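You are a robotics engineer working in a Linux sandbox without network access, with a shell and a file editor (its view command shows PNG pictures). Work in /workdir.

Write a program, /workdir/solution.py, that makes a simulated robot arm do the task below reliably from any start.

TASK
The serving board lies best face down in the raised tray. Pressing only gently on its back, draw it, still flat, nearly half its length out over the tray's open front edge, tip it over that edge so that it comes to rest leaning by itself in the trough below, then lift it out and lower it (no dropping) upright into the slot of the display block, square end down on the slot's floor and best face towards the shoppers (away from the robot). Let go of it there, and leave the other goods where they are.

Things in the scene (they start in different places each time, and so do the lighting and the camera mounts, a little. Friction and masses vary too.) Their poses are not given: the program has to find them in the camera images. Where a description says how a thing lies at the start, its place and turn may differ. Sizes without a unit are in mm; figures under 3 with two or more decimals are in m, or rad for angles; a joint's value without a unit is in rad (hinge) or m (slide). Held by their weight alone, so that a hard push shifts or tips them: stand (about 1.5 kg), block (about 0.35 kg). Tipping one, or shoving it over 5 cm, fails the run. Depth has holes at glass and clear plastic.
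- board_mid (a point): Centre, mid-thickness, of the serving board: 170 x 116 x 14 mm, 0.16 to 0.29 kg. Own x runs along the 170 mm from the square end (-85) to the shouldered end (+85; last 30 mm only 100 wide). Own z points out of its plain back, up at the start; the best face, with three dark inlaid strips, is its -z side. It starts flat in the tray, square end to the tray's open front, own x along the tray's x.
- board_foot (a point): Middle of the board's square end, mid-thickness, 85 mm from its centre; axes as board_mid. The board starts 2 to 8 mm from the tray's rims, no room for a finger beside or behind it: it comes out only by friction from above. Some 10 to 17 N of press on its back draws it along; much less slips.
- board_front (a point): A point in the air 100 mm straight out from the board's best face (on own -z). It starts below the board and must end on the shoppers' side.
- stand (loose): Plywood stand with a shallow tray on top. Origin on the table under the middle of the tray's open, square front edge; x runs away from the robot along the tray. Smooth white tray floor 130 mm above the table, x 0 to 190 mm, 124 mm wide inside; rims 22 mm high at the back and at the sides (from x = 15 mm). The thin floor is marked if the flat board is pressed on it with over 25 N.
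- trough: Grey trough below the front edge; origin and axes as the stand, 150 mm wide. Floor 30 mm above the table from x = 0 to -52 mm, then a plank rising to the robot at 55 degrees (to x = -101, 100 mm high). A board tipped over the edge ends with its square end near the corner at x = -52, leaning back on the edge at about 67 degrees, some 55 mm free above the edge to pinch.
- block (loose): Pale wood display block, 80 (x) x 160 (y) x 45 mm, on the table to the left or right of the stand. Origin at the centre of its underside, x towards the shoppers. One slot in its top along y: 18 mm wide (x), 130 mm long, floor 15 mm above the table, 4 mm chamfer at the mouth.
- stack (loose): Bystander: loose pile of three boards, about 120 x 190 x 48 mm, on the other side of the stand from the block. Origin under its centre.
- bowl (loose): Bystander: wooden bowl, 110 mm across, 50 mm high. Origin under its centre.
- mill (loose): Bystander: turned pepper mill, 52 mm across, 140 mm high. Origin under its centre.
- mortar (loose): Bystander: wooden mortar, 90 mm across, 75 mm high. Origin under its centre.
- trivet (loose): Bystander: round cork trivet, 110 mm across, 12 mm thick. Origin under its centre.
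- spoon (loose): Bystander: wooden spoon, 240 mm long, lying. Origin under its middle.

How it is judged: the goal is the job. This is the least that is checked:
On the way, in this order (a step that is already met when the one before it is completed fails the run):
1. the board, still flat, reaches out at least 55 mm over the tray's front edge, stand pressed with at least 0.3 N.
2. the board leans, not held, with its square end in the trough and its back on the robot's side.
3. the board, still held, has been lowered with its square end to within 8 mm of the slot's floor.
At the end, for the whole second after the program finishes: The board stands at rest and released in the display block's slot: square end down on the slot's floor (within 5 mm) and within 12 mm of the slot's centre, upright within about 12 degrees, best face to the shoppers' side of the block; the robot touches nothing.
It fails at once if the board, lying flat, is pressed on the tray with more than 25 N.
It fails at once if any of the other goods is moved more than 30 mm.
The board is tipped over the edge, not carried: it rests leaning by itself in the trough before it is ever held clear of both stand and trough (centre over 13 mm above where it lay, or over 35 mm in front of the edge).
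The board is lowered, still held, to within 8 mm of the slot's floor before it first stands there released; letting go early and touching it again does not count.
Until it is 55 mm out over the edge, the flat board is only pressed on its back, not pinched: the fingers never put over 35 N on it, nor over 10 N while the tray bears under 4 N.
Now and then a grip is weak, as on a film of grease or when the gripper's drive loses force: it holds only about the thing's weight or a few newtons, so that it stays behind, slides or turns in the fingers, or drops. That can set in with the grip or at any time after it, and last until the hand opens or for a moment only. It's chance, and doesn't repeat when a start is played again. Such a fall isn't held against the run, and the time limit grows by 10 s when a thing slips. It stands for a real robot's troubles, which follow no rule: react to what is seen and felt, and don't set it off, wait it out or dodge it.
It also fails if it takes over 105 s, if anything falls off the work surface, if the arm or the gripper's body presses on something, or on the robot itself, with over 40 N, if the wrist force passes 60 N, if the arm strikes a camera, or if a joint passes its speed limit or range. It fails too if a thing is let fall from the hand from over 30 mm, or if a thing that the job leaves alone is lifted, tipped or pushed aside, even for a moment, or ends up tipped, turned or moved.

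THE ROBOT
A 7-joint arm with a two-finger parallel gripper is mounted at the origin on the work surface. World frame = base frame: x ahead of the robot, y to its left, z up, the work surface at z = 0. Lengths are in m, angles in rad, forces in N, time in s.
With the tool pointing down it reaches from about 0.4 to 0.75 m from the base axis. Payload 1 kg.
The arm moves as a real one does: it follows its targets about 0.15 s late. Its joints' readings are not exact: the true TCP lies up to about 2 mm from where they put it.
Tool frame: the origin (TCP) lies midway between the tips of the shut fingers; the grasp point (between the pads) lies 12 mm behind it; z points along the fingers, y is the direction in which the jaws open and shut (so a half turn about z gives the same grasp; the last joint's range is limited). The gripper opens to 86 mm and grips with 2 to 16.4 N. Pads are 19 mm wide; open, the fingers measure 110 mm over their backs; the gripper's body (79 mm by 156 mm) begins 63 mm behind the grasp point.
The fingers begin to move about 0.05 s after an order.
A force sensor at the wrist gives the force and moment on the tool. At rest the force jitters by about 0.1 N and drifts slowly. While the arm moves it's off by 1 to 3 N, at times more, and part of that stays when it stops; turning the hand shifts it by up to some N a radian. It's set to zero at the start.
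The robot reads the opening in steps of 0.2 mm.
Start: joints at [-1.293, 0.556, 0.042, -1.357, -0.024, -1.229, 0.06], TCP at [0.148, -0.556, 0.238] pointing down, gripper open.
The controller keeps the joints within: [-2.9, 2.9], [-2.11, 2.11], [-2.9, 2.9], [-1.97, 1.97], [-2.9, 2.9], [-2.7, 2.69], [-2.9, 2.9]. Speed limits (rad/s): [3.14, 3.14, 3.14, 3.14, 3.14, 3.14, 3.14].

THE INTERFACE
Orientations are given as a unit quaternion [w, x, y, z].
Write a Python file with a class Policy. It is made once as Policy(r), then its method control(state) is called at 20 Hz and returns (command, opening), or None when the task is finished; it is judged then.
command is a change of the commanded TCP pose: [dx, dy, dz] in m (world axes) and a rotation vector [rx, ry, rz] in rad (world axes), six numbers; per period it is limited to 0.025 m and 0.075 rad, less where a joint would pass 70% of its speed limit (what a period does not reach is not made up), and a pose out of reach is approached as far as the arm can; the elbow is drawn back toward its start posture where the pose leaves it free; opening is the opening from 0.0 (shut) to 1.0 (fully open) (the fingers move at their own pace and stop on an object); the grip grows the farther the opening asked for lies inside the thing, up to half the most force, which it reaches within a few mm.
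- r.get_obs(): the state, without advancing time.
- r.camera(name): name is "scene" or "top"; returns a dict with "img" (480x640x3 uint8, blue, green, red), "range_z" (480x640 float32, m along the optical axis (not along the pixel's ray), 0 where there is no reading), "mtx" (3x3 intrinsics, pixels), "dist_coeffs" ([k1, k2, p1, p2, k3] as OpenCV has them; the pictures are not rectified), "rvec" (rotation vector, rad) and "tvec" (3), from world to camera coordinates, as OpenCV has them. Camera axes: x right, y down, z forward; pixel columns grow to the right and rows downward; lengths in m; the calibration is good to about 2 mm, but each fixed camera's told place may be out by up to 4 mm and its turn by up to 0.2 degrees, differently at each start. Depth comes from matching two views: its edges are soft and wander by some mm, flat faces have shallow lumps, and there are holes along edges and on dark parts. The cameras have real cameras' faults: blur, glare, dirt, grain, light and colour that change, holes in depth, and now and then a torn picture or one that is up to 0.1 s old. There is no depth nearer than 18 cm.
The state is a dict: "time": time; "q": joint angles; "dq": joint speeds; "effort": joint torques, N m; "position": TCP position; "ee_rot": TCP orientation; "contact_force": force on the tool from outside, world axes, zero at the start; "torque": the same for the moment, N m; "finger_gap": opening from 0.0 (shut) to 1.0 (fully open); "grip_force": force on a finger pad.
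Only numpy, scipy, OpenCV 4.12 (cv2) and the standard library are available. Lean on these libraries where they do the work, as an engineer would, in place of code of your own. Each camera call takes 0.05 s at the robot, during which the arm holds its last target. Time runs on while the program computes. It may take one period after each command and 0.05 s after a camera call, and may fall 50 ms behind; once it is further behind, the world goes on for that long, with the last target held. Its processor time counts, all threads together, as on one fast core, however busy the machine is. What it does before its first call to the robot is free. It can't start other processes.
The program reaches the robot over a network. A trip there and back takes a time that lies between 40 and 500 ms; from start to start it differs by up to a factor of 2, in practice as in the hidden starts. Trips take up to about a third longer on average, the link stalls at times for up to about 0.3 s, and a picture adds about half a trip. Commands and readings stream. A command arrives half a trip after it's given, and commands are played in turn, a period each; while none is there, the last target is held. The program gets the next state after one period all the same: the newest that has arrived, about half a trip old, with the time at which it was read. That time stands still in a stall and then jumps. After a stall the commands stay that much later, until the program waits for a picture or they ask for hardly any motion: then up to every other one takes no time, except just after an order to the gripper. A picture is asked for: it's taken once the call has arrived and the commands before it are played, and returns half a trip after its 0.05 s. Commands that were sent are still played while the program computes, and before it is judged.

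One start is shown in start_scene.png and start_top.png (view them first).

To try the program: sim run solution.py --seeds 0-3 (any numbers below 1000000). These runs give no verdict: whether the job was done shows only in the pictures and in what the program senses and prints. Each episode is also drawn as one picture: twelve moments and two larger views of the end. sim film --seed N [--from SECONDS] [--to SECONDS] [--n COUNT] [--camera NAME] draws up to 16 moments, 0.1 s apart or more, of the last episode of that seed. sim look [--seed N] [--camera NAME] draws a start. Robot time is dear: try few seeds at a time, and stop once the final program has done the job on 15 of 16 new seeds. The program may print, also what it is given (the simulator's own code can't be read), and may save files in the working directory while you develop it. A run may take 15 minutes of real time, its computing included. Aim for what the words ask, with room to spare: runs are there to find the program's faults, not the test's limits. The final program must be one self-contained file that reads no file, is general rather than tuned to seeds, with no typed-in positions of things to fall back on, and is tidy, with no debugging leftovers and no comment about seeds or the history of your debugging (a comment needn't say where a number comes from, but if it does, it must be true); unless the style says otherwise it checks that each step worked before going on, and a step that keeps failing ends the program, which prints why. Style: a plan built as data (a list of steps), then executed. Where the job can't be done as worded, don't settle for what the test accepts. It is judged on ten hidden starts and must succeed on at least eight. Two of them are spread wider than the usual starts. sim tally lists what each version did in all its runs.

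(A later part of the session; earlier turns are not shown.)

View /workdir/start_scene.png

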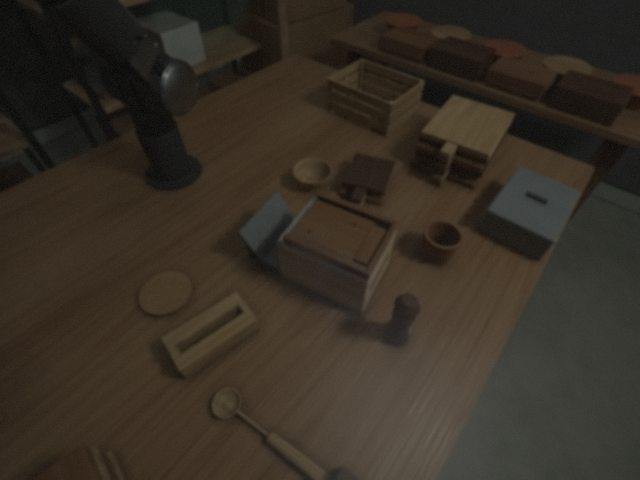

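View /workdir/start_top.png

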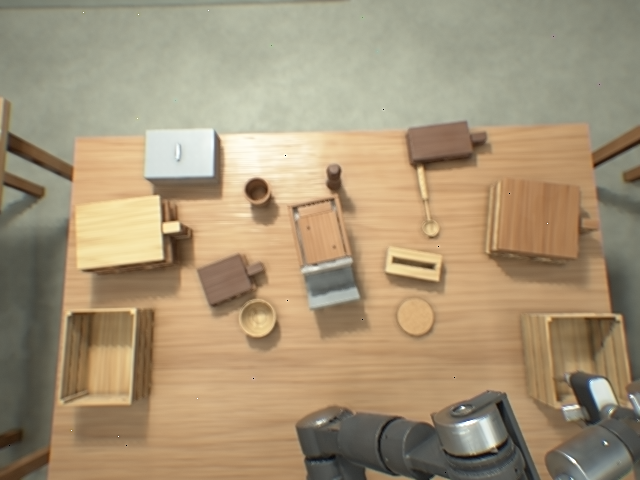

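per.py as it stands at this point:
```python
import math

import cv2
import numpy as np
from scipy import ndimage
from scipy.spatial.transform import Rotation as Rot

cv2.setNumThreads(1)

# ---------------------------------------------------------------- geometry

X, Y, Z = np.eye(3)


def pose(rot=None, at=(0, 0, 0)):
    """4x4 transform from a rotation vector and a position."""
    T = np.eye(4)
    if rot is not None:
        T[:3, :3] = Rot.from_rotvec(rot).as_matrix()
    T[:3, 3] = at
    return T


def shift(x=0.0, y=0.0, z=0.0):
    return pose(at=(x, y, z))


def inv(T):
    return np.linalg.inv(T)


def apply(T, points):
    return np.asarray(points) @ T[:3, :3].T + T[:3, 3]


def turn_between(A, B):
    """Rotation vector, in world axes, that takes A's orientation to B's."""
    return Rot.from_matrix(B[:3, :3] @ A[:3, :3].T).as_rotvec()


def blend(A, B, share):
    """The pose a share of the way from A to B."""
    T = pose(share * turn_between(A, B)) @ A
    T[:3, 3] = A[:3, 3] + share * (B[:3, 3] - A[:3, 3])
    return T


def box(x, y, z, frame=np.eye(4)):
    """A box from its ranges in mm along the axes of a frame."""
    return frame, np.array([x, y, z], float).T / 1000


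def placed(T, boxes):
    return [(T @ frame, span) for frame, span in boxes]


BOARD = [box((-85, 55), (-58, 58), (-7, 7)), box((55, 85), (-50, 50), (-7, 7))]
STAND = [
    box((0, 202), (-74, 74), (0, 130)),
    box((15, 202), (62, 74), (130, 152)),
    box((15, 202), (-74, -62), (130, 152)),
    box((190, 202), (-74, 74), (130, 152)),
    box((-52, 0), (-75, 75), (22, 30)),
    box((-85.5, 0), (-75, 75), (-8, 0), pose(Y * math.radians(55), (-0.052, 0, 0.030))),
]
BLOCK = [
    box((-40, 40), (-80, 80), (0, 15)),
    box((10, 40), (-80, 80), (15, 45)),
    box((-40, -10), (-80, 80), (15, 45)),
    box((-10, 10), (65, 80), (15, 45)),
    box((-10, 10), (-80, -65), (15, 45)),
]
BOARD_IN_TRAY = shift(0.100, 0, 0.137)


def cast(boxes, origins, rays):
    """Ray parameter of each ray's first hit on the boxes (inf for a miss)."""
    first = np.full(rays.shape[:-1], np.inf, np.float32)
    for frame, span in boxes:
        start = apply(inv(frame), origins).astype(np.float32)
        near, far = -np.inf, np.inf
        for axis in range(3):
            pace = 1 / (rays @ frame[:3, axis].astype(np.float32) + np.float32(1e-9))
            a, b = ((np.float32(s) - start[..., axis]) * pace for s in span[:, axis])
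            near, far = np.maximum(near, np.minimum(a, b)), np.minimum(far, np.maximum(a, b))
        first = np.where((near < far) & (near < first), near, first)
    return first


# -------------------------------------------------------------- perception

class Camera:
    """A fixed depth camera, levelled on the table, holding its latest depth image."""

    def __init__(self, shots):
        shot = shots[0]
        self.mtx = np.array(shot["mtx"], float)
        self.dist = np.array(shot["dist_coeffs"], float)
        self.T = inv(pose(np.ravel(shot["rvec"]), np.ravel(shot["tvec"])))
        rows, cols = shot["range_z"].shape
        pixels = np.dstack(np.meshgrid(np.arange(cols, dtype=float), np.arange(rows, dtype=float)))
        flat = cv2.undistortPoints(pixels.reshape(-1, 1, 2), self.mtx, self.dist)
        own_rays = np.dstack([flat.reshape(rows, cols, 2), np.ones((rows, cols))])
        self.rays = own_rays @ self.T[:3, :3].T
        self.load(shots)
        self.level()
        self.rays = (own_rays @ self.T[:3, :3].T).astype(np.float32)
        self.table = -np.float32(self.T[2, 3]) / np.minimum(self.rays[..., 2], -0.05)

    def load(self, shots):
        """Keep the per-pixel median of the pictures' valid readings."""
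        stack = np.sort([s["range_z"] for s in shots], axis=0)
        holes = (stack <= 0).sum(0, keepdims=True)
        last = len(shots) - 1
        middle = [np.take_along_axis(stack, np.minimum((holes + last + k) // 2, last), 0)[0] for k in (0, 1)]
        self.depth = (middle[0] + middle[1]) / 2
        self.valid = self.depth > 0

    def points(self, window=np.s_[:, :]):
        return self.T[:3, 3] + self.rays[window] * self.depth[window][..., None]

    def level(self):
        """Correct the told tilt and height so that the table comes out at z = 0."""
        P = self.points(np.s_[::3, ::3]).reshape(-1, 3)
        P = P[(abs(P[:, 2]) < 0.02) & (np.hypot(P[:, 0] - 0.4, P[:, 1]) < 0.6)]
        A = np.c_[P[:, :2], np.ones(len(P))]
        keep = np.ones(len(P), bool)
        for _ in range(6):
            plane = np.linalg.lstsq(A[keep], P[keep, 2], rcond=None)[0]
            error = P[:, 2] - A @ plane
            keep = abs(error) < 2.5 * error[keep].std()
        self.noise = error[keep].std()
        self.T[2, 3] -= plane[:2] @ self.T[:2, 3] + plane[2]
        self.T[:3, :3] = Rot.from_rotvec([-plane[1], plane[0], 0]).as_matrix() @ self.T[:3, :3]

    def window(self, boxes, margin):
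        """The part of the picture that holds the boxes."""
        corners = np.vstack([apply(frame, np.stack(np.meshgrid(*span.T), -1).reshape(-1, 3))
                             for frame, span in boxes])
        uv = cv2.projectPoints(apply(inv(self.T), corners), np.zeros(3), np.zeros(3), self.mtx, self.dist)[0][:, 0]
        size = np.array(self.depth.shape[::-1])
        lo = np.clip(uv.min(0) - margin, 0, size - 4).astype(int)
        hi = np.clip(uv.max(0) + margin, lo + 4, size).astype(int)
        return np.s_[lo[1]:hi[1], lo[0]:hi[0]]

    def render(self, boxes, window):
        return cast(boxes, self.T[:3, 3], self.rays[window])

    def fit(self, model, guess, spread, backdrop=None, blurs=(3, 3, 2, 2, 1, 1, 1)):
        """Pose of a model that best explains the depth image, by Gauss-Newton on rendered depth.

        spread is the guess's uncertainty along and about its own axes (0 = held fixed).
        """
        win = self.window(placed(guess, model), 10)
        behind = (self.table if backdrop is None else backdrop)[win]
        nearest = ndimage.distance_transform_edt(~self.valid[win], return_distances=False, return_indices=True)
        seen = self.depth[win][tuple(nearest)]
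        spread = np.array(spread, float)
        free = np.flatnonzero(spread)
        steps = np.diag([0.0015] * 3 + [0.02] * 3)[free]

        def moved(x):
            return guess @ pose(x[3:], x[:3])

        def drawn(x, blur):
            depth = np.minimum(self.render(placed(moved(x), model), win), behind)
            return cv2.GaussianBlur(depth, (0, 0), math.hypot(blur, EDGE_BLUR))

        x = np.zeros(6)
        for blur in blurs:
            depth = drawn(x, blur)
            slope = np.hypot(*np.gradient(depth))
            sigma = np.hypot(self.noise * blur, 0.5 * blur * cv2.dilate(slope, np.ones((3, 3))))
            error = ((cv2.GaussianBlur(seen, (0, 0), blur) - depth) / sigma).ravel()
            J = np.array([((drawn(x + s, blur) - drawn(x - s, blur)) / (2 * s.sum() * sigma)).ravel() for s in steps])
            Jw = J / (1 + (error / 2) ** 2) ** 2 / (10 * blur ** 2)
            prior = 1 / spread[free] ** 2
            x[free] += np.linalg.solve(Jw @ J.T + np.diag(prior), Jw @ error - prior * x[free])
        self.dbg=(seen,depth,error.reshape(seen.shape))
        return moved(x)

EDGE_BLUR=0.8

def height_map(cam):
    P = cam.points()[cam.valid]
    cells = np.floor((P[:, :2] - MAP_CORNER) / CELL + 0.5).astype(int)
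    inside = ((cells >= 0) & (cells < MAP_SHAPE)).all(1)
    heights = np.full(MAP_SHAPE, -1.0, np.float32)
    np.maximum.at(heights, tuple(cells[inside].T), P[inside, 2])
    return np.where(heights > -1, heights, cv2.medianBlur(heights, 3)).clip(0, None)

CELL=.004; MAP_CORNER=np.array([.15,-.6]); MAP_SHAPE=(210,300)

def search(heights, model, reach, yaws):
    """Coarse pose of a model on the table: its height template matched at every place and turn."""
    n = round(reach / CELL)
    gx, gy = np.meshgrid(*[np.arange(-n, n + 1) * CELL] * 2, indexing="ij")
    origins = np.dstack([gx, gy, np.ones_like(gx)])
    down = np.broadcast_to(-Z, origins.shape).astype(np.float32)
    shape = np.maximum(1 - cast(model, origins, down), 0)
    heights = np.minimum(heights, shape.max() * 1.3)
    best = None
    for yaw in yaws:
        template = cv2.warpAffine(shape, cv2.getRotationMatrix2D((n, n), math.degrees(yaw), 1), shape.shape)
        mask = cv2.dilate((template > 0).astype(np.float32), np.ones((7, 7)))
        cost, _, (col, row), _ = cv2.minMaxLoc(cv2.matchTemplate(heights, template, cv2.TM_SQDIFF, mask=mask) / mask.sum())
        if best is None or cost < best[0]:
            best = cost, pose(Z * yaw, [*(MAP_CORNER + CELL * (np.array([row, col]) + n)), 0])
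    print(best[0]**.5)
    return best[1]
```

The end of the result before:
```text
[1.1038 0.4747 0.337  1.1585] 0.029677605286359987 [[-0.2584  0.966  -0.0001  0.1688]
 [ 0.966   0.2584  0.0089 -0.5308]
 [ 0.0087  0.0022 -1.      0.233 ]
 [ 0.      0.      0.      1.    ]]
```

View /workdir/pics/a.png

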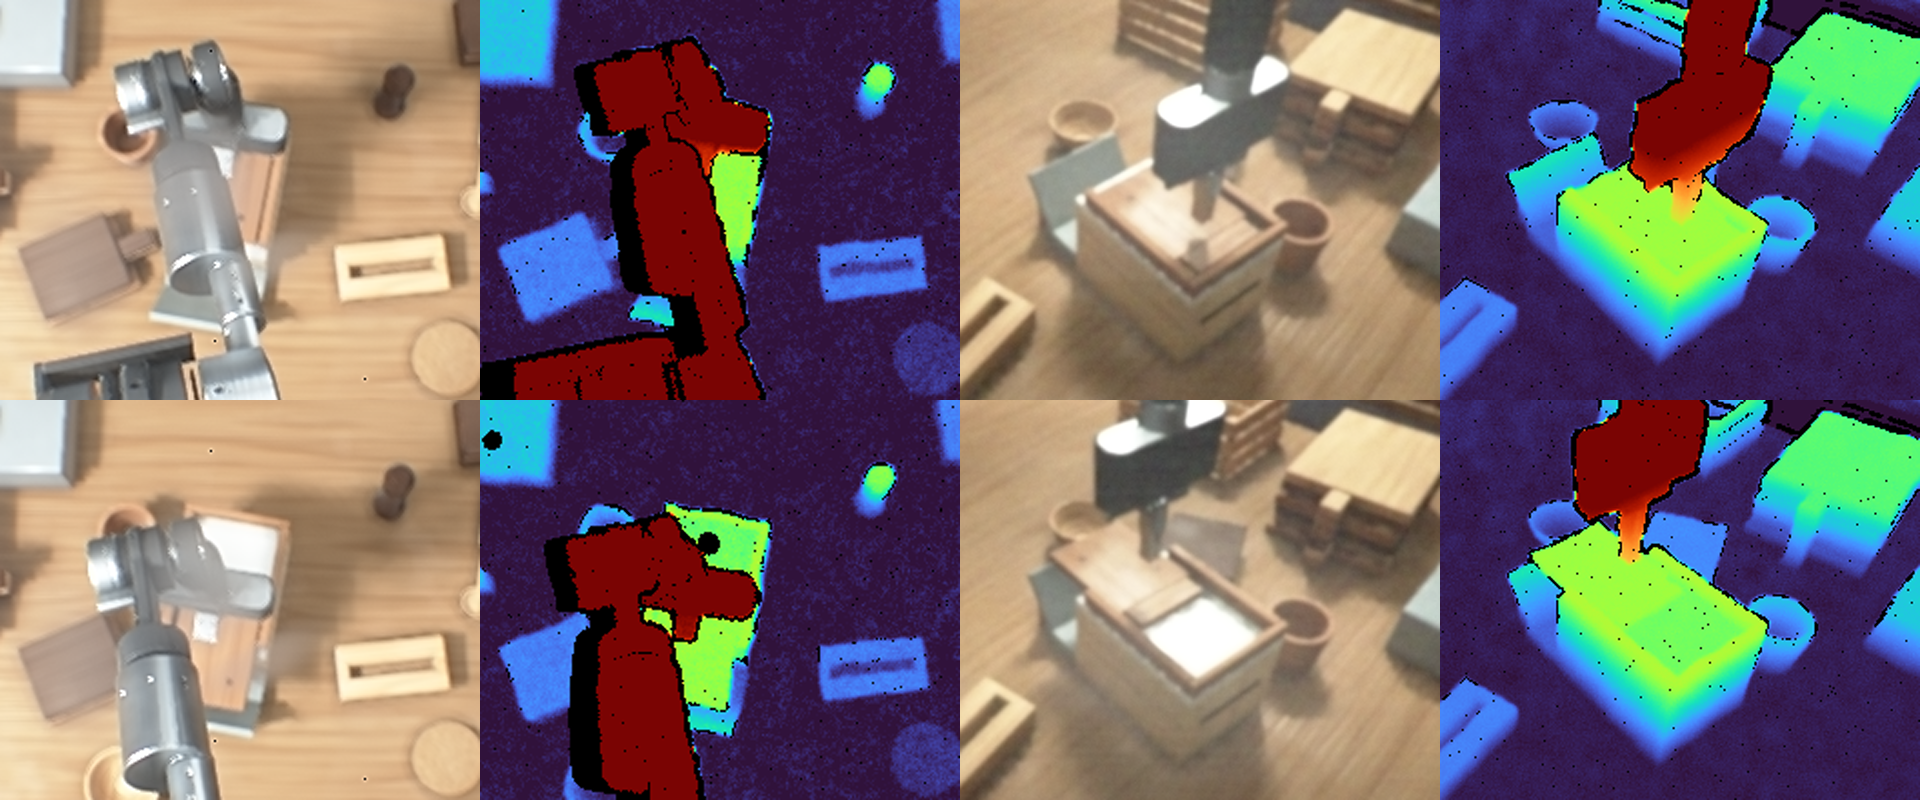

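```bash
cd /workdir; cat > solution.py <<'E'
"""Draw a serving board out of its tray, tip it into the trough and stand it in the display block.

Poses are found by fitting box models to the depth images. The job itself is the list PLAN at
the end of the file: every step checks its own result, and Policy runs the list with retries.
"""
import math
from collections import Counter, namedtuple

import cv2
import numpy as np
from scipy import ndimage
from scipy.spatial.transform import Rotation

cv2.setNumThreads(1)

# ------------------------------------------------------------------ geometry

X, Y, Z = np.eye(3)


def pose(turn=(0, 0, 0), at=(0, 0, 0)):
    """4x4 transform from a rotation vector and a position."""
    T = np.eye(4)
    T[:3, :3] = cv2.Rodrigues(np.array(turn, float))[0]
    T[:3, 3] = at
    return T


def shift(x=0.0, y=0.0, z=0.0):
    return pose(at=(x, y, z))


def inv(T):
    return np.linalg.inv(T)


def apply(T, points):
    return np.asarray(points) @ T[:3, :3].T + T[:3, 3]


def between(A, B):
    """Shift and rotation vector, in world axes, that take pose A to pose B."""
    return np.r_[B[:3, 3] - A[:3, 3], Rotation.from_matrix(B[:3, :3] @ A[:3, :3].T).as_rotvec()]


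def nudged(T, change):
    """A pose shifted and turned about its own origin, in world axes."""
    moved = pose(change[3:]) @ T
    moved[:3, 3] = T[:3, 3] + change[:3]
    return moved


def midway(A, B):
    return nudged(A, between(A, B) / 2)


def at_height(T, z):
    return shift(z=z - T[2, 3]) @ T


def box(x, y, z, frame=np.eye(4)):
    """A box from its ranges in mm along the axes of a frame."""
    return frame, np.array([x, y, z], float).T / 1000


def placed(T, boxes):
    return [(T @ frame, span) for frame, span in boxes]


def cast(boxes, origins, rays):
    """Ray parameter of each ray's first hit on the boxes (inf for a miss)."""
    first = np.full(rays.shape[:-1], np.inf, np.float32)
    for frame, span in boxes:
        start = apply(inv(frame), origins).astype(np.float32)
        near, far = -np.inf, np.inf
        for axis in range(3):
            pace = 1 / (rays @ frame[:3, axis].astype(np.float32) + np.float32(1e-12))
            a, b = ((np.float32(s) - start[..., axis]) * pace for s in span[:, axis])
            near, far = np.maximum(near, np.minimum(a, b)), np.minimum(far, np.maximum(a, b))
        first = np.where((near < far) & (near < first), near, first)
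    return first


# ---------------------------------------------------- shapes, in their own frames

TRAY_Z, BOARD_BACK_Z, TROUGH_Z, SLOT_FLOOR_Z, BLOCK_TOP_Z = 0.130, 0.144, 0.030, 0.015, 0.045
TROUGH_CORNER_X, PLANK_SLOPE, LEAN = -0.052, math.radians(55), math.radians(67)
HALF_LENGTH, HALF_THICKNESS = 0.085, 0.007

BOARD = [box((-85, 55), (-58, 58), (-7, 7)), box((55, 85), (-50, 50), (-7, 7))]
STAND = [
    box((0, 202), (-74, 74), (0, 130)),
    box((15, 202), (62, 74), (130, 152)),
    box((15, 202), (-74, -62), (130, 152)),
    box((190, 202), (-74, 74), (130, 152)),
    box((-52, 0), (-75, 75), (22, 30)),
    box((-85.5, 0), (-75, 75), (-8, 0), pose(Y * PLANK_SLOPE, (TROUGH_CORNER_X, 0, TROUGH_Z))),
]
BLOCK = [
    box((-40, 40), (-80, 80), (0, 15)),
    box((10, 40), (-80, 80), (15, 45)),
    box((-40, -10), (-80, 80), (15, 45)),
    box((-10, 10), (65, 80), (15, 45)),
    box((-10, 10), (-80, -65), (15, 45)),
]
HAND = [  # generous: it only masks the hand out of the pictures
    box((-15, 15), (-34, 34), (-80, 4)),
    box((-45, 45), (-84, 84), (-180, -68)),
    box((-45, 45), (-45, 45), (-400, -180)),
]

FOOT = shift(x=-HALF_LENGTH)        # the square end, in the board's frame
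UPRIGHT = pose(-Y * math.pi / 2)    # the board on its square end, best face towards +x
DOWN = pose(X * math.pi)            # the tool pointing down, jaws along y
JAW_SPAN = 0.086


def on_edge(overhang, tilt=0.0):
    """The board in the stand's frame, reaching over the tray's edge and tilted about it."""
    return pose(-Y * tilt, (0, 0, TRAY_Z)) @ shift(HALF_LENGTH - overhang, 0, HALF_THICKNESS)


def standing(x, z, y=0.0):
    """The board upright, with the middle of its square end at the given place."""
    return shift(x, y, z) @ UPRIGHT @ inv(FOOT)


IN_TRAY = on_edge(-0.015)
LEANING = on_edge(0.110, LEAN)


# ---------------------------------------------------------------- perception

EDGE_BLUR = 0.8     # px, softness of the depth images' edges
CELL = 0.004        # m, height map
MAP_CORNER, MAP_SHAPE = np.array([0.15, -0.66]), (210, 330)
WHOLE = np.s_[:, :]


class Camera:
    """A fixed depth camera, levelled on the table, with its latest depth image."""

    def __init__(self, shots):
        shot = shots[0]
        self.mtx = np.array(shot["mtx"], float)
        self.dist = np.array(shot["dist_coeffs"], float)
        self.T = inv(pose(np.ravel(shot["rvec"]), np.ravel(shot["tvec"])))
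        rows, cols = shot["range_z"].shape
        pixels = np.dstack(np.meshgrid(np.arange(cols, dtype=float), np.arange(rows, dtype=float)))
        flat = cv2.undistortPoints(pixels.reshape(-1, 1, 2), self.mtx, self.dist)
        own_rays = np.dstack([flat.reshape(rows, cols, 2), np.ones((rows, cols))])
        self.rays = own_rays @ self.T[:3, :3].T
        self.load(shots)
        self.level()
        self.rays = (own_rays @ self.T[:3, :3].T).astype(np.float32)
        self.table = -np.float32(self.T[2, 3]) / np.minimum(self.rays[..., 2], -0.05)
        self.backdrop = self.table      # depth expected without the thing that is looked for

    def load(self, shots, hidden_by=()):
        """Keep the per-pixel median of the pictures' readings; note where they cannot be used."""
        stack = np.sort([shot["range_z"] for shot in shots], axis=0)
        holes, last = (stack <= 0).sum(0, keepdims=True), len(shots) - 1
        depth = sum(np.take_along_axis(stack, np.minimum((holes + last + k) // 2, last), 0)[0] for k in (0, 1)) / 2
        self.valid = depth > 0
        away, nearest = ndimage.distance_transform_edt(~self.valid, return_indices=True)
        self.depth = depth[tuple(nearest)]
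        self.usable = (away < 2.5) & np.isinf(self.render(hidden_by))

    def points(self, window=WHOLE):
        return (self.T[:3, 3] + self.rays[window] * self.depth[window][..., None])[self.valid[window]]

    def level(self):
        """Correct the told tilt and height so that the table comes out at z = 0."""
        P = self.points(np.s_[::3, ::3])
        P = P[(abs(P[:, 2]) < 0.02) & (np.hypot(P[:, 0] - 0.4, P[:, 1]) < 0.6)]
        A = np.c_[P[:, :2], np.ones(len(P))]
        keep = np.ones(len(P), bool)
        for _ in range(6):
            plane = np.linalg.lstsq(A[keep], P[keep, 2], rcond=None)[0]
            error = P[:, 2] - A @ plane
            keep = abs(error) < 2.5 * error[keep].std()
        self.noise = error[keep].std()
        self.T[2, 3] -= plane[:2] @ self.T[:2, 3] + plane[2]
        self.T[:3, :3] = pose([-plane[1], plane[0], 0])[:3, :3] @ self.T[:3, :3]

    def window(self, boxes, margin):
        """The part of the picture that holds the boxes."""
        corners = np.vstack([apply(inv(self.T) @ frame, np.stack(np.meshgrid(*span.T), -1).reshape(-1, 3))
                             for frame, span in boxes])
        uv = cv2.projectPoints(corners, np.zeros(3), np.zeros(3), self.mtx, self.dist)[0][:, 0]
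        size = np.array(self.depth.shape[::-1])
        lo = np.clip(uv.min(0) - margin, 0, size - 4).astype(int)
        hi = np.clip(uv.max(0) + margin, lo + 4, size).astype(int)
        return np.s_[lo[1]:hi[1], lo[0]:hi[0]]

    def render(self, boxes, window=WHOLE):
        return cast(boxes, self.T[:3, 3], self.rays[window])

    def evidence(self, model, T, slack=0.010):
        """Pixels that speak for the model at T less those against, and the share that agrees."""
        boxes = placed(T, model)
        win = self.window(boxes, 2)
        drawn, seen, behind = self.render(boxes, win), self.depth[win], self.backdrop[win]
        shown = (drawn < behind - 0.005) & self.usable[win]
        agrees = (abs(seen - drawn) < slack) & (abs(seen - drawn) < abs(seen - behind)) & shown
        sees_past = (seen > drawn) & shown & ~agrees
        return int(agrees.sum()) - int(sees_past.sum()), agrees.sum() / max(shown.sum(), 100)

    def fit(self, model, guess, spread):
        """The pose that best explains the depth image: robust Gauss-Newton on rendered depth.

        spread is the guess's uncertainty along and about the model's own axes (0: held fixed).
        """
        win = self.window(placed(guess, model), 10)
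        seen, behind = self.depth[win], self.backdrop[win]
        usable = ndimage.binary_erosion(self.usable[win], iterations=2).ravel()
        free = np.flatnonzero(spread)
        prior = 1 / np.array(spread)[free] ** 2
        steps = np.diag([0.0015] * 3 + [0.02] * 3)[free]

        def moved(x):
            return guess @ pose(x[3:], x[:3])

        def drawn(x, blur):
            depth = np.minimum(self.render(placed(moved(x), model), win), behind)
            return cv2.GaussianBlur(depth, (0, 0), math.hypot(blur, EDGE_BLUR))

        x = np.zeros(6)
        for blur in (3, 3, 2, 2, 1, 1, 1):
            depth = drawn(x, blur)
            slope = cv2.dilate(np.hypot(*np.gradient(depth)), np.ones((3, 3)))
            sigma = blur * np.hypot(self.noise, 0.5 * slope)     # edges wander
            error = ((cv2.GaussianBlur(seen, (0, 0), blur) - depth) / sigma).ravel()
            J = np.array([((drawn(x + s, blur) - drawn(x - s, blur)) / (2 * s.sum() * sigma)).ravel() for s in steps])
            weighted = J * usable / (1 + (error / 2) ** 2) ** 2 / (10 * blur ** 2)
            x[free] += np.linalg.solve(weighted @ J.T + np.diag(prior), weighted @ error - prior * x[free])
        return moved(x)

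    def height_map(self):
        P = self.points()
        cells = np.round((P[:, :2] - MAP_CORNER) / CELL).astype(int)
        inside = ((cells >= 0) & (cells < MAP_SHAPE)).all(1)
        heights = np.full(MAP_SHAPE, -1.0, np.float32)
        np.maximum.at(heights, tuple(cells[inside].T), P[inside, 2])
        return np.where(heights > -1, heights, cv2.medianBlur(heights, 3)).clip(0, None)


def search(heights, model, reach, yaws):
    """Coarse pose of a model on the table: its height template matched at every place and turn."""
    n = round(reach / CELL)
    gx, gy = np.meshgrid(*[np.arange(-n, n + 1) * CELL] * 2, indexing="ij")
    origins = np.dstack([gx, gy, np.ones_like(gx)])
    shape = np.maximum(1 - cast(model, origins, np.broadcast_to(-Z, origins.shape).astype(np.float32)), 0)
    heights = np.minimum(heights, shape.max() * 1.3)
    matches = []
    for yaw in yaws:
        template = cv2.warpAffine(shape, cv2.getRotationMatrix2D((n, n), float(yaw), 1), shape.shape)
        mask = cv2.dilate((template > 0).astype(np.float32), np.ones((7, 7)))
        cost, _, (col, row), _ = cv2.minMaxLoc(cv2.matchTemplate(heights, template, cv2.TM_SQDIFF, mask=mask))
        matches.append((cost / mask.sum(), row, col, yaw))
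    _, row, col, yaw = min(matches)
    return pose(Z * math.radians(yaw), [*(MAP_CORNER + CELL * (np.array([row, col]) + n)), 0])


# -------------------------------------------------------------------- motion

PERIOD = 0.05
SERVO_LAG = 0.15


class Arm:
    """The commanded pose and the latest readings. Motions are generators, one yield a period."""

    def __init__(self, state):
        self.state = state
        self.read(state)
        self.target = self.tcp
        self.opening = JAW_SPAN
        self.lag = 0.5          # s from a command to its effect being read back

    def read(self, state):
        self.fresh = state["time"] > self.state["time"]
        self.state = state
        self.tcp = pose(Rotation.from_quat(np.roll(state["ee_rot"], -1)).as_rotvec(), state["position"])
        self.force = np.array(state["contact_force"], float)
        self.gap = state["finger_gap"] * JAW_SPAN
        self.grip = state["grip_force"]

    def nudge(self, change):
        self.target = nudged(self.target, change)

    def pause(self, seconds):
        """Wait until the readings have advanced by this long."""
        ticks = 0
        while ticks * PERIOD < seconds:
            yield
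            ticks += self.fresh

    def move(self, goal, speed=0.2, turn_rate=0.9):
        """Run the commanded pose smoothly to the goal, without waiting for the arm."""
        start, way = self.target, between(self.target, goal)
        seconds = 1.5 * max(np.linalg.norm(way[:3]) / speed, np.linalg.norm(way[3:]) / turn_rate, 0.25)
        for share in np.linspace(0, 1, math.ceil(seconds / PERIOD) + 1)[1:]:
            self.target = nudged(start, way * share ** 2 * (3 - 2 * share))
            yield

    def trim(self, line, skip=None):
        """Integrate the pose error that joint friction leaves, except along the direction skip."""
        error = between(self.tcp, line)
        if skip is not None:
            error[:3] -= skip * (skip @ error[:3])
        if self.fresh:
            self.nudge(np.clip(error, -0.012, 0.012) * 0.5 * PERIOD / self.lag)
        return error

    def settle(self, goal, tolerance=0.002, limit=2.0):
        """Let the arm catch up, then trim it onto the goal."""
        yield from self.pause(self.lag + 0.1)
        for _ in range(round(limit / PERIOD)):
            if np.linalg.norm(self.trim(goal)[:3]) < tolerance:
                return
            yield

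    def slide(self, goal, direction, speed, force_limit, zero, steer=True):
        """Advance on the line through the goal until there (False) or until resisted (True)."""
        for _ in range(round(((goal[:3, 3] - self.tcp[:3, 3]) @ direction / speed + 4) / PERIOD)):
            if (zero - self.force) @ direction > force_limit:
                return True
            if (goal[:3, 3] - self.tcp[:3, 3]) @ direction < speed * self.lag:
                break
            if steer:
                self.trim(goal, skip=direction)
            if self.fresh:
                self.nudge(np.r_[direction * speed * PERIOD, 0, 0, 0])
            yield
        return False

    def mean_force(self, seconds=0.2):
        readings = []
        for _ in self.pause(seconds):
            readings.append(self.force)
            yield
        return np.mean(readings, axis=0)


# ------------------------------------------------------------------- the job

TRAVEL_Z = 0.29         # TCP height that clears everything on the table
OVERHANG = 0.076        # how far the board is drawn out; it would tip by itself at about 0.084
ENOUGH_OVERHANG = 0.066
PRESS = 12.5            # N on the board's back while drawing
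PRESS_AT = 0.035        # where it is pressed, from the board's centre towards the shoulders
PINCH_DEPTH = 0.036     # fingertips below the shouldered end
CLEARANCE = 0.016       # under the square end while carrying


class Failed(Exception):
    """A step did not work; resume names the step to go on from, if not the plan's usual one."""

    def __init__(self, reason, resume=None):
        super().__init__(reason)
        self.resume = resume


def tilt_of(board):
    """Angle of the board's length above the horizontal."""
    return math.asin(np.clip(board[2, 0], -1, 1))


class Job:
    """What is known about the scene, and the steps that act on it."""

    def __init__(self, robot, arm):
        self.robot, self.arm = robot, arm
        self.camera = self.heights = None
        self.stand = self.block = self.board = None
        self.in_hand = None     # the board in the tool's frame
        self.misses = 0         # times the board was set down on the slot's mouth

    # -- looking

    def look(self):
        shots = [self.robot.camera("scene") for _ in range(3)]
        self.arm.read(self.robot.get_obs())
        self.camera.load(shots, hidden_by=placed(self.arm.tcp, HAND))

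    def find_board(self, guesses, spread):
        """Refine the likeliest guesses in the latest picture; None if the board is at none."""
        cam = self.camera
        likeliest = sorted(guesses, key=lambda T: -cam.evidence(BOARD, T, 0.015)[0])[:2]
        board = max((cam.fit(BOARD, T, spread) for T in likeliest), key=lambda T: cam.evidence(BOARD, T)[0])
        return board if cam.evidence(BOARD, board)[1] > 0.4 else None

    def find_on_stand(self):
        """Look for the board anywhere on its way from the tray to the trough."""
        self.look()
        flat = [on_edge(overhang) for overhang in np.arange(-0.015, 0.09, 0.005)]
        tipped = [on_edge(overhang, tilt) for tilt in np.radians(range(18, 72, 4)) for overhang in (0.102, 0.110)]
        board = self.find_board([self.stand @ T for T in flat + tipped], [0.006, 0.006, 0.003, 0.03, 0.04, 0.03])
        if board is None:
            raise Failed("the board is not to be seen on the stand")
        self.board = board

    def overhang(self):
        return -(inv(self.stand) @ self.board @ FOOT)[0, 3]

    def is_leaning(self):
        foot = inv(self.stand) @ self.board @ FOOT
        return tilt_of(self.board) > math.radians(58) and foot[2, 3] < TROUGH_Z + 0.015

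    def is_in_slot(self):
        foot = inv(self.block) @ self.board @ FOOT
        return (abs(foot[0, 3]) < 0.012 and abs(foot[1, 3]) < 0.014 and foot[2, 3] < SLOT_FLOOR_Z + 0.008
                and tilt_of(self.board) > math.radians(77))

    def find_in_hand(self):
        """Measure how the board hangs in the fingers; it may have slid or turned in them."""
        yield from self.arm.pause(self.arm.lag)
        self.look()
        pads = self.arm.tcp @ self.in_hand
        hinge = shift(*apply(inv(self.in_hand), (0, 0, -0.012)))
        guesses = [pads @ hinge @ pose(Z * turn) @ inv(hinge) @ shift(x=-slid)
                   for turn in np.radians(range(-30, 31, 6)) for slid in np.arange(-0.016, 0.033, 0.008)]
        board = self.find_board(guesses, [0.008, 0.008, 0.004, 0.01, 0.01, 0.08]) if self.is_holding() else None
        if board is None:
            raise Failed("the board is not in the fingers", "recover")
        self.board, self.in_hand = board, inv(self.arm.tcp) @ board

    def is_holding(self):
        return 0.009 < self.arm.gap < 0.020

    def tool_for(self, board):
        return board @ inv(self.in_hand)

    # -- steps

    def survey(self):
        """Find the stand and the block in both cameras and bring the cameras into agreement."""
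        shots, times = {"top": [], "scene": []}, []
        for _ in range(3):
            for name in shots:
                shots[name].append(self.robot.camera(name))
                times.append(self.robot.get_obs()["time"])
        self.arm.lag = SERVO_LAG + PERIOD + (np.median(np.diff(times)) - 0.05) / 1.5
        top, scene = cameras = [Camera(pictures) for pictures in shots.values()]

        flat_spread = [0.02, 0.02, 0, 0, 0, 0.1]
        loaded = STAND + placed(IN_TRAY, BOARD)
        rough = search(top.height_map(), loaded, 0.232, range(-45, 46, 3))
        stands = [cam.fit(loaded, rough, flat_spread) for cam in cameras]
        if np.linalg.norm(between(*stands)[:3]) > 0.02 or top.evidence(loaded, stands[0])[1] < 0.6:
            raise Failed("the stand was not found")
        self.stand = midway(*stands)
        for cam, stand in zip(cameras, stands):
            cam.T[:3, 3] += between(stand, self.stand)[:3]

        self.heights = top.height_map()
        self.block = top.fit(BLOCK, search(self.heights, BLOCK, 0.104, range(-60, 61, 4)), flat_spread)
        if top.evidence(BLOCK, self.block)[1] < 0.6:
            raise Failed("the block was not found")
        if scene.evidence(BLOCK, self.block)[1] > 0.75:
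            self.block = midway(self.block, scene.fit(BLOCK, self.block, flat_spread))

        empty = np.minimum(scene.table, scene.render(placed(self.stand, STAND)))
        was_board = np.isfinite(scene.render(placed(self.stand @ IN_TRAY, BOARD)))
        scene.backdrop = np.where(ndimage.binary_dilation(was_board, iterations=3), empty, scene.depth)
        self.camera, self.board = scene, self.stand @ IN_TRAY
        yield

    def approach(self):
        """Bring the shut fingers over the tray."""
        self.arm.opening = 0.0
        goal = self.stand @ shift(0.135, 0, TRAVEL_Z) @ DOWN
        yield from self.arm.move(at_height(self.arm.target, TRAVEL_Z))
        yield from self.arm.move(goal, speed=0.45)
        yield from self.arm.pause(self.arm.lag)
        if np.linalg.norm(between(self.arm.tcp, goal)[:3]) > 0.05:
            raise Failed("the hand did not get over the tray")

    def draw(self):
        """Press on the board's back and draw it out over the edge."""
        arm, out = self.arm, -self.stand[:3, 0]
        length = OVERHANG - self.overhang()
        spot = self.stand @ shift(HALF_LENGTH - self.overhang() + PRESS_AT, 0, BOARD_BACK_Z) @ DOWN
        above = shift(z=0.006) @ spot
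        yield from arm.move(shift(z=0.004) @ above, speed=0.15)
        yield from arm.settle(above)
        zero = yield from arm.mean_force()
        touched = yield from arm.slide(shift(z=-0.008) @ spot, -Z, 0.0016 / arm.lag, 1.5, zero)
        if touched:
            yield from self.drag(spot, out, length, zero)
        # Giving back the arm's sideways wind-up keeps the lift from dragging the board on.
        yield from arm.move(shift(z=0.008) @ nudged(spot, np.r_[between(spot, arm.tcp)[:3], 0, 0, 0]), speed=0.04)
        yield from arm.move(at_height(arm.target, 0.23))
        yield from arm.pause(arm.lag)
        self.find_on_stand()
        if not touched:
            raise Failed("the fingers did not meet the board's back")
        if tilt_of(self.board) < 0.1 and self.overhang() < ENOUGH_OVERHANG:
            raise Failed(f"the board is only {self.overhang() * 1000:.0f} mm out")

    def drag(self, line, out, length, zero):
        """Move the pressing fingers along the line, holding the press by the wrist sensor."""
        arm, start = self.arm, self.arm.tcp[:3, 3]
        across = np.cross(Z, out)
        sent = 0.0
        for _ in range(round(10 / PERIOD)):
            left = length - (arm.tcp[:3, 3] - start) @ out
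            if left < 0.003:
                break
            if arm.fresh:
                excess = arm.force[2] - zero[2] - PRESS
                speed = min(0.03, 0.012 + sent, left / (2.5 * arm.lag)) * (excess < 6)
                sent += speed * PERIOD
                rise = np.clip(excess * 0.00012, -0.0006, 0.002) * PERIOD / arm.lag
                aside = 0.3 * PERIOD / arm.lag * (between(arm.tcp, line)[:3] @ across)
                arm.nudge(np.r_[out * speed * PERIOD + Z * rise + across * aside, 0, 0, 0])
            yield

    def tip(self):
        """Push the overhanging end down until the board slides into the trough."""
        arm = self.arm
        if not self.is_leaning():
            spot = self.stand @ shift(TROUGH_CORNER_X, 0, BOARD_BACK_Z) @ DOWN
            above = shift(z=0.012) @ spot
            yield from arm.move(at_height(above, arm.target[2, 3]))
            yield from arm.move(above, speed=0.15)
            yield from arm.settle(above, 0.003)
            zero = yield from arm.mean_force()
            yield from arm.slide(at_height(spot, 0.092), -Z, 0.03, 5.0, zero)
            yield from arm.pause(arm.lag)
            yield from arm.move(at_height(arm.target, 0.26))
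            yield from arm.pause(arm.lag)
            self.find_on_stand()
        if not self.is_leaning():
            raise Failed(f"the board lies at {math.degrees(tilt_of(self.board)):.0f} degrees")

    def pinch(self):
        """Take the shouldered end between the pads."""
        arm = self.arm
        side = math.copysign(1, self.block[1, 3])   # the turn that keeps the last joint mid-range
        grasp = shift(x=HALF_LENGTH - PINCH_DEPTH) @ inv(UPRIGHT) @ pose(Z * side * math.pi / 2) @ DOWN
        goal = self.board @ shift(z=0.001) @ grasp
        ready = goal @ shift(z=-PINCH_DEPTH - 0.02)
        arm.opening = 0.038
        yield from arm.move(goal @ shift(z=-PINCH_DEPTH - 0.05), turn_rate=1.2)
        yield from arm.move(ready)
        yield from arm.settle(ready, 0.003)
        zero = yield from arm.mean_force()
        blocked = yield from arm.slide(goal, goal[:3, 2], 0.03, 5.0, zero)
        if not blocked:
            yield from arm.settle(goal, limit=1.0)
            arm.opening = 0.0
            yield from arm.pause(arm.lag + 0.6)
        self.in_hand = inv(grasp)
        if blocked or not self.is_holding():
            raise Failed("the fingers met something" if blocked else "the fingers did not close on the board")

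    def lift(self):
        """Lift the board and turn it upright."""
        arm = self.arm
        upright = self.stand @ standing(-0.036, BLOCK_TOP_Z + CLEARANCE)
        yield from arm.move(shift(z=0.008) @ arm.target, speed=0.03)
        yield from arm.move(self.tool_for(upright), speed=0.08, turn_rate=0.5)
        yield from self.find_in_hand()

    def carry(self):
        """Carry the board sideways out of the trough and over the slot."""
        arm = self.arm
        height = BLOCK_TOP_Z + CLEARANCE
        side = math.copysign(1, (inv(self.stand) @ self.block)[1, 3])
        for board in (self.stand @ standing(-0.036, height, side * 0.15), self.block @ standing(0, height)):
            yield from arm.move(self.tool_for(board))
        yield from self.find_in_hand()

    def lower(self):
        """Lower the board into the slot until it stands on the floor."""
        arm = self.arm
        aim = (0, 0.004, -0.004)[self.misses % 3]
        over, mouth, floor = (self.tool_for(self.block @ standing(aim, z))
                              for z in (BLOCK_TOP_Z + 0.010, BLOCK_TOP_Z - 0.002, SLOT_FLOOR_Z - 0.006))
        yield from arm.move(over, speed=0.05)
        yield from arm.settle(over, 0.0015)
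        zero = yield from arm.mean_force()
        resisted = yield from arm.slide(mouth, -Z, 0.003 / arm.lag, 5.0, zero)
        if not resisted:
            yield from arm.slide(floor, -Z, 0.003 / arm.lag, 4.0, zero, steer=False)
        yield from self.find_in_hand()
        if not self.is_in_slot():
            self.misses += 1
            yield from arm.move(at_height(arm.target, self.tool_for(self.block @ standing(0, 0.06))[2, 3]), speed=0.04)
            raise Failed("the board did not go down the slot")

    def release(self):
        """Let go, draw the hand away and see that the board stands."""
        arm = self.arm
        arm.opening = JAW_SPAN
        yield from arm.pause(arm.lag + 0.6)
        yield from arm.move(shift(z=0.11) @ arm.target, speed=0.12)
        yield from arm.pause(arm.lag)
        self.look()
        board = self.find_board([self.block @ standing(0, SLOT_FLOOR_Z)], [0.006, 0.006, 0.006, 0.03, 0.1, 0.03])
        if board is None:
            raise Failed("the board is not to be seen in the block")
        self.board = board
        if not self.is_in_slot():
            raise Failed("the board does not stand on the slot's floor")


Step = namedtuple("Step", "name action tries on_failure")

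PLAN = [
    Step("survey", Job.survey, 3, "survey"),
    Step("approach", Job.approach, 2, "approach"),
    Step("draw", Job.draw, 4, "draw"),
    Step("tip", Job.tip, 3, "tip"),
    Step("pinch", Job.pinch, 1, "recover"),
    Step("lift", Job.lift, 1, "recover"),
    Step("carry", Job.carry, 1, "recover"),
    Step("lower", Job.lower, 4, "lower"),
    Step("release", Job.release, 1, "recover"),
]


def execute(plan, job):
    """Run the plan; a failed step goes on where the plan says, until its tries are used up."""
    names = [step.name for step in plan]
    failures, index = Counter(), 0
    while index < len(plan):
        step = plan[index]
        try:
            yield from step.action(job)
            index += 1
        except Failed as failure:
            failures[step.name] += 1
            if failures[step.name] >= step.tries:
                print(f"Stopped: step '{step.name}' keeps failing: {failure}.")
                return
            print(f"Step '{step.name}' failed: {failure}.")
            index = names.index(failure.resume or step.on_failure)
    print("Done: the board stands in the display block.")


class Policy:
    def __init__(self, r):
        self.arm = Arm(r.get_obs())
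        self.run = execute(PLAN, Job(r, self.arm))

    def control(self, state):
        self.arm.read(state)
        before = self.arm.target
        try:
            next(self.run)
        except StopIteration:
            return None
        return between(before, self.arm.target), self.arm.opening / JAW_SPAN
E
cat > devtail.py <<'E'

import pickle, os, time as _t
np.set_printoptions(precision=1,suppress=True,linewidth=200)
def _s(T): return np.r_[T[:3,3]*1000,np.degrees(Rotation.from_matrix(T[:3,:3]).as_rotvec())].round(1)
_D={'log':[],'looks':[],'tag':'','first':[]}
def _wrap(step):
    def act(job):
        _D['tag']=step.name;_D['job']=job
        try: yield from step.action(job)
        finally:
            a=job.arm;m='[%s] t=%.1f'%(step.name,a.state['time'])
            if step.name=='survey' and job.block is not None: m+=' lag %.2f stand %s block %s'%(a.lag,_s(job.stand)[[0,1,5]],_s(job.block)[[0,1,5]])
            elif step.name in('draw','tip','recover'): m+=' foot/stand %s ev %s'%(_s(inv(job.stand)@job.board@FOOT),_D.get('ev'))
            elif step.name=='pinch': m+=' gap %.1f grip %.1f'%(a.gap*1000,a.grip)
            elif step.name in('lift','carry','lower','release'): m+=' foot/block %s inhand %s grip %.1f ev %s'%(_s(inv(job.block)@job.board@FOOT@inv(UPRIGHT)),_s(inv(_D['h0'])@job.in_hand),a.grip,_D.get('ev'))
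            if step.name=='pinch': _D['h0']=job.in_hand
            L=[l for l in _D['log'][_D.get('i0',0):]];_D['i0']=len(_D['log'])
            if L: m+=' Fzmax %.1f'%max(l[1]['contact_force'][2] for l in L)
            if step.name!='approach': print(m)
    return step._replace(action=act)
PLAN=[_wrap(s) for s in PLAN]
_fb=Job.find_board
def _find(self,g,sp):
    b=_fb(self,g,sp);c=self.camera
    _D['ev']=None if b is None else '%d/%.2f'%c.evidence(BOARD,b)
    _D['looks'].append(dict(tag=_D['tag'],t=self.arm.state['time'],depth=c.depth,valid=c.valid,usable=c.usable,board=b,g=g,sp=sp,tcp=self.arm.tcp,img=_D['img']))
    return b
Job.find_board=_find
class _R:
    def __init__(s,r): s.r=r
    def get_obs(s): return s.r.get_obs()
    def camera(s,n):
        c=s.r.camera(n);_D['img']=c['img']
        if len(_D['first'])<6:_D['first'].append(c)
        return c
_P=Policy
class Policy(_P):
    def __init__(s,r): super().__init__(_R(r))
    def control(s,st):
        o=super().control(st)
        _D['log'].append((_D['tag'],st,s.arm.target,s.arm.opening))
        if o is None:
            j=_D.pop('job');c=j.camera
            _D.update(stand=j.stand,block=j.block,cam=c and c.__dict__,heights=j.heights)
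            f='data/r%d_%d.pkl'%(j.stand[0,3]*1000,j.stand[1,3]*1000);pickle.dump(_D,open(f,'wb'))
            Q=np.array([l[1]['q'] for l in _D['log']]);print(f,'q4min %.2f q7 %.2f %.2f'%(Q[:,3].min(),Q[:,6].min(),Q[:,6].max()))
        return o
E
cat > go.sh <<'E'
cat solution.py devtail.py > dev.py; sim run dev.py --seeds $1
E
sh go.sh 0
```

```text
seed 0: ran (56.65 s, 1.38 s of it while the program computed)
  peaks (forces smoothed over 0.04 s; joint_speed as a share of its limit): {'wrist_N': 12.82, 'joint_speed': 0.31}
  printed:
    [survey] t=2.5 lag 0.37 stand [501.3 114.6  -9.6] block [ 492.9 -150.7    6.4] Fzmax 0.0
    [draw] t=18.2 foot/stand [-76.1   1.6 136.5  -0.4  -0.2  -1.3] ev 2235/0.94 Fzmax 13.6
    [tip] t=26.8 foot/stand [-48.2  -1.5  29.7   0.7 -67.3   0.3] ev 521/0.82 Fzmax 1.1
    [pinch] t=35.6 gap 14.1 grip 8.2 Fzmax 1.1
    [lift] t=38.8 foot/block [  7.3 268.7  63.1   0.4   0.5 -15.5] inhand [-1.6  1.1 -5.3  0.5  0.5 -0.8] grip 8.2 ev 1178/0.90 Fzmax -0.7
    [carry] t=42.4 foot/block [-2.1 -9.  68.9 -2.1 -0.4 -0.3] inhand [ 3.2 -0.8 -3.3  0.2 -0.1  0.8] grip 8.2 ev 1948/0.90 Fzmax -1.5
    [lower] t=51.4 foot/block [ 1.2 -2.  13.5 -0.3  0.2 -0.1] inhand [ 1.5 -1.6 -3.2  0.1  0.3  0.9] grip 8.2 ev 1419/0.94 Fzmax 11.8
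    [release] t=55.2 foot/block [ 1.2 -1.4 13.8  0.2 -0.1  0.3] inhand [ 1.5 -1.6 -3.2  0.1  0.3  0.9] grip 0.0 ev 2268/0.91 Fzmax 12.5
    Done: the board stands in the display block.
    data/r501_114.pkl q4min -1.86 q7 0.06 2.03
seed 0 drawn, picture: /workdir/pics/film_10_0.png
1 run
```

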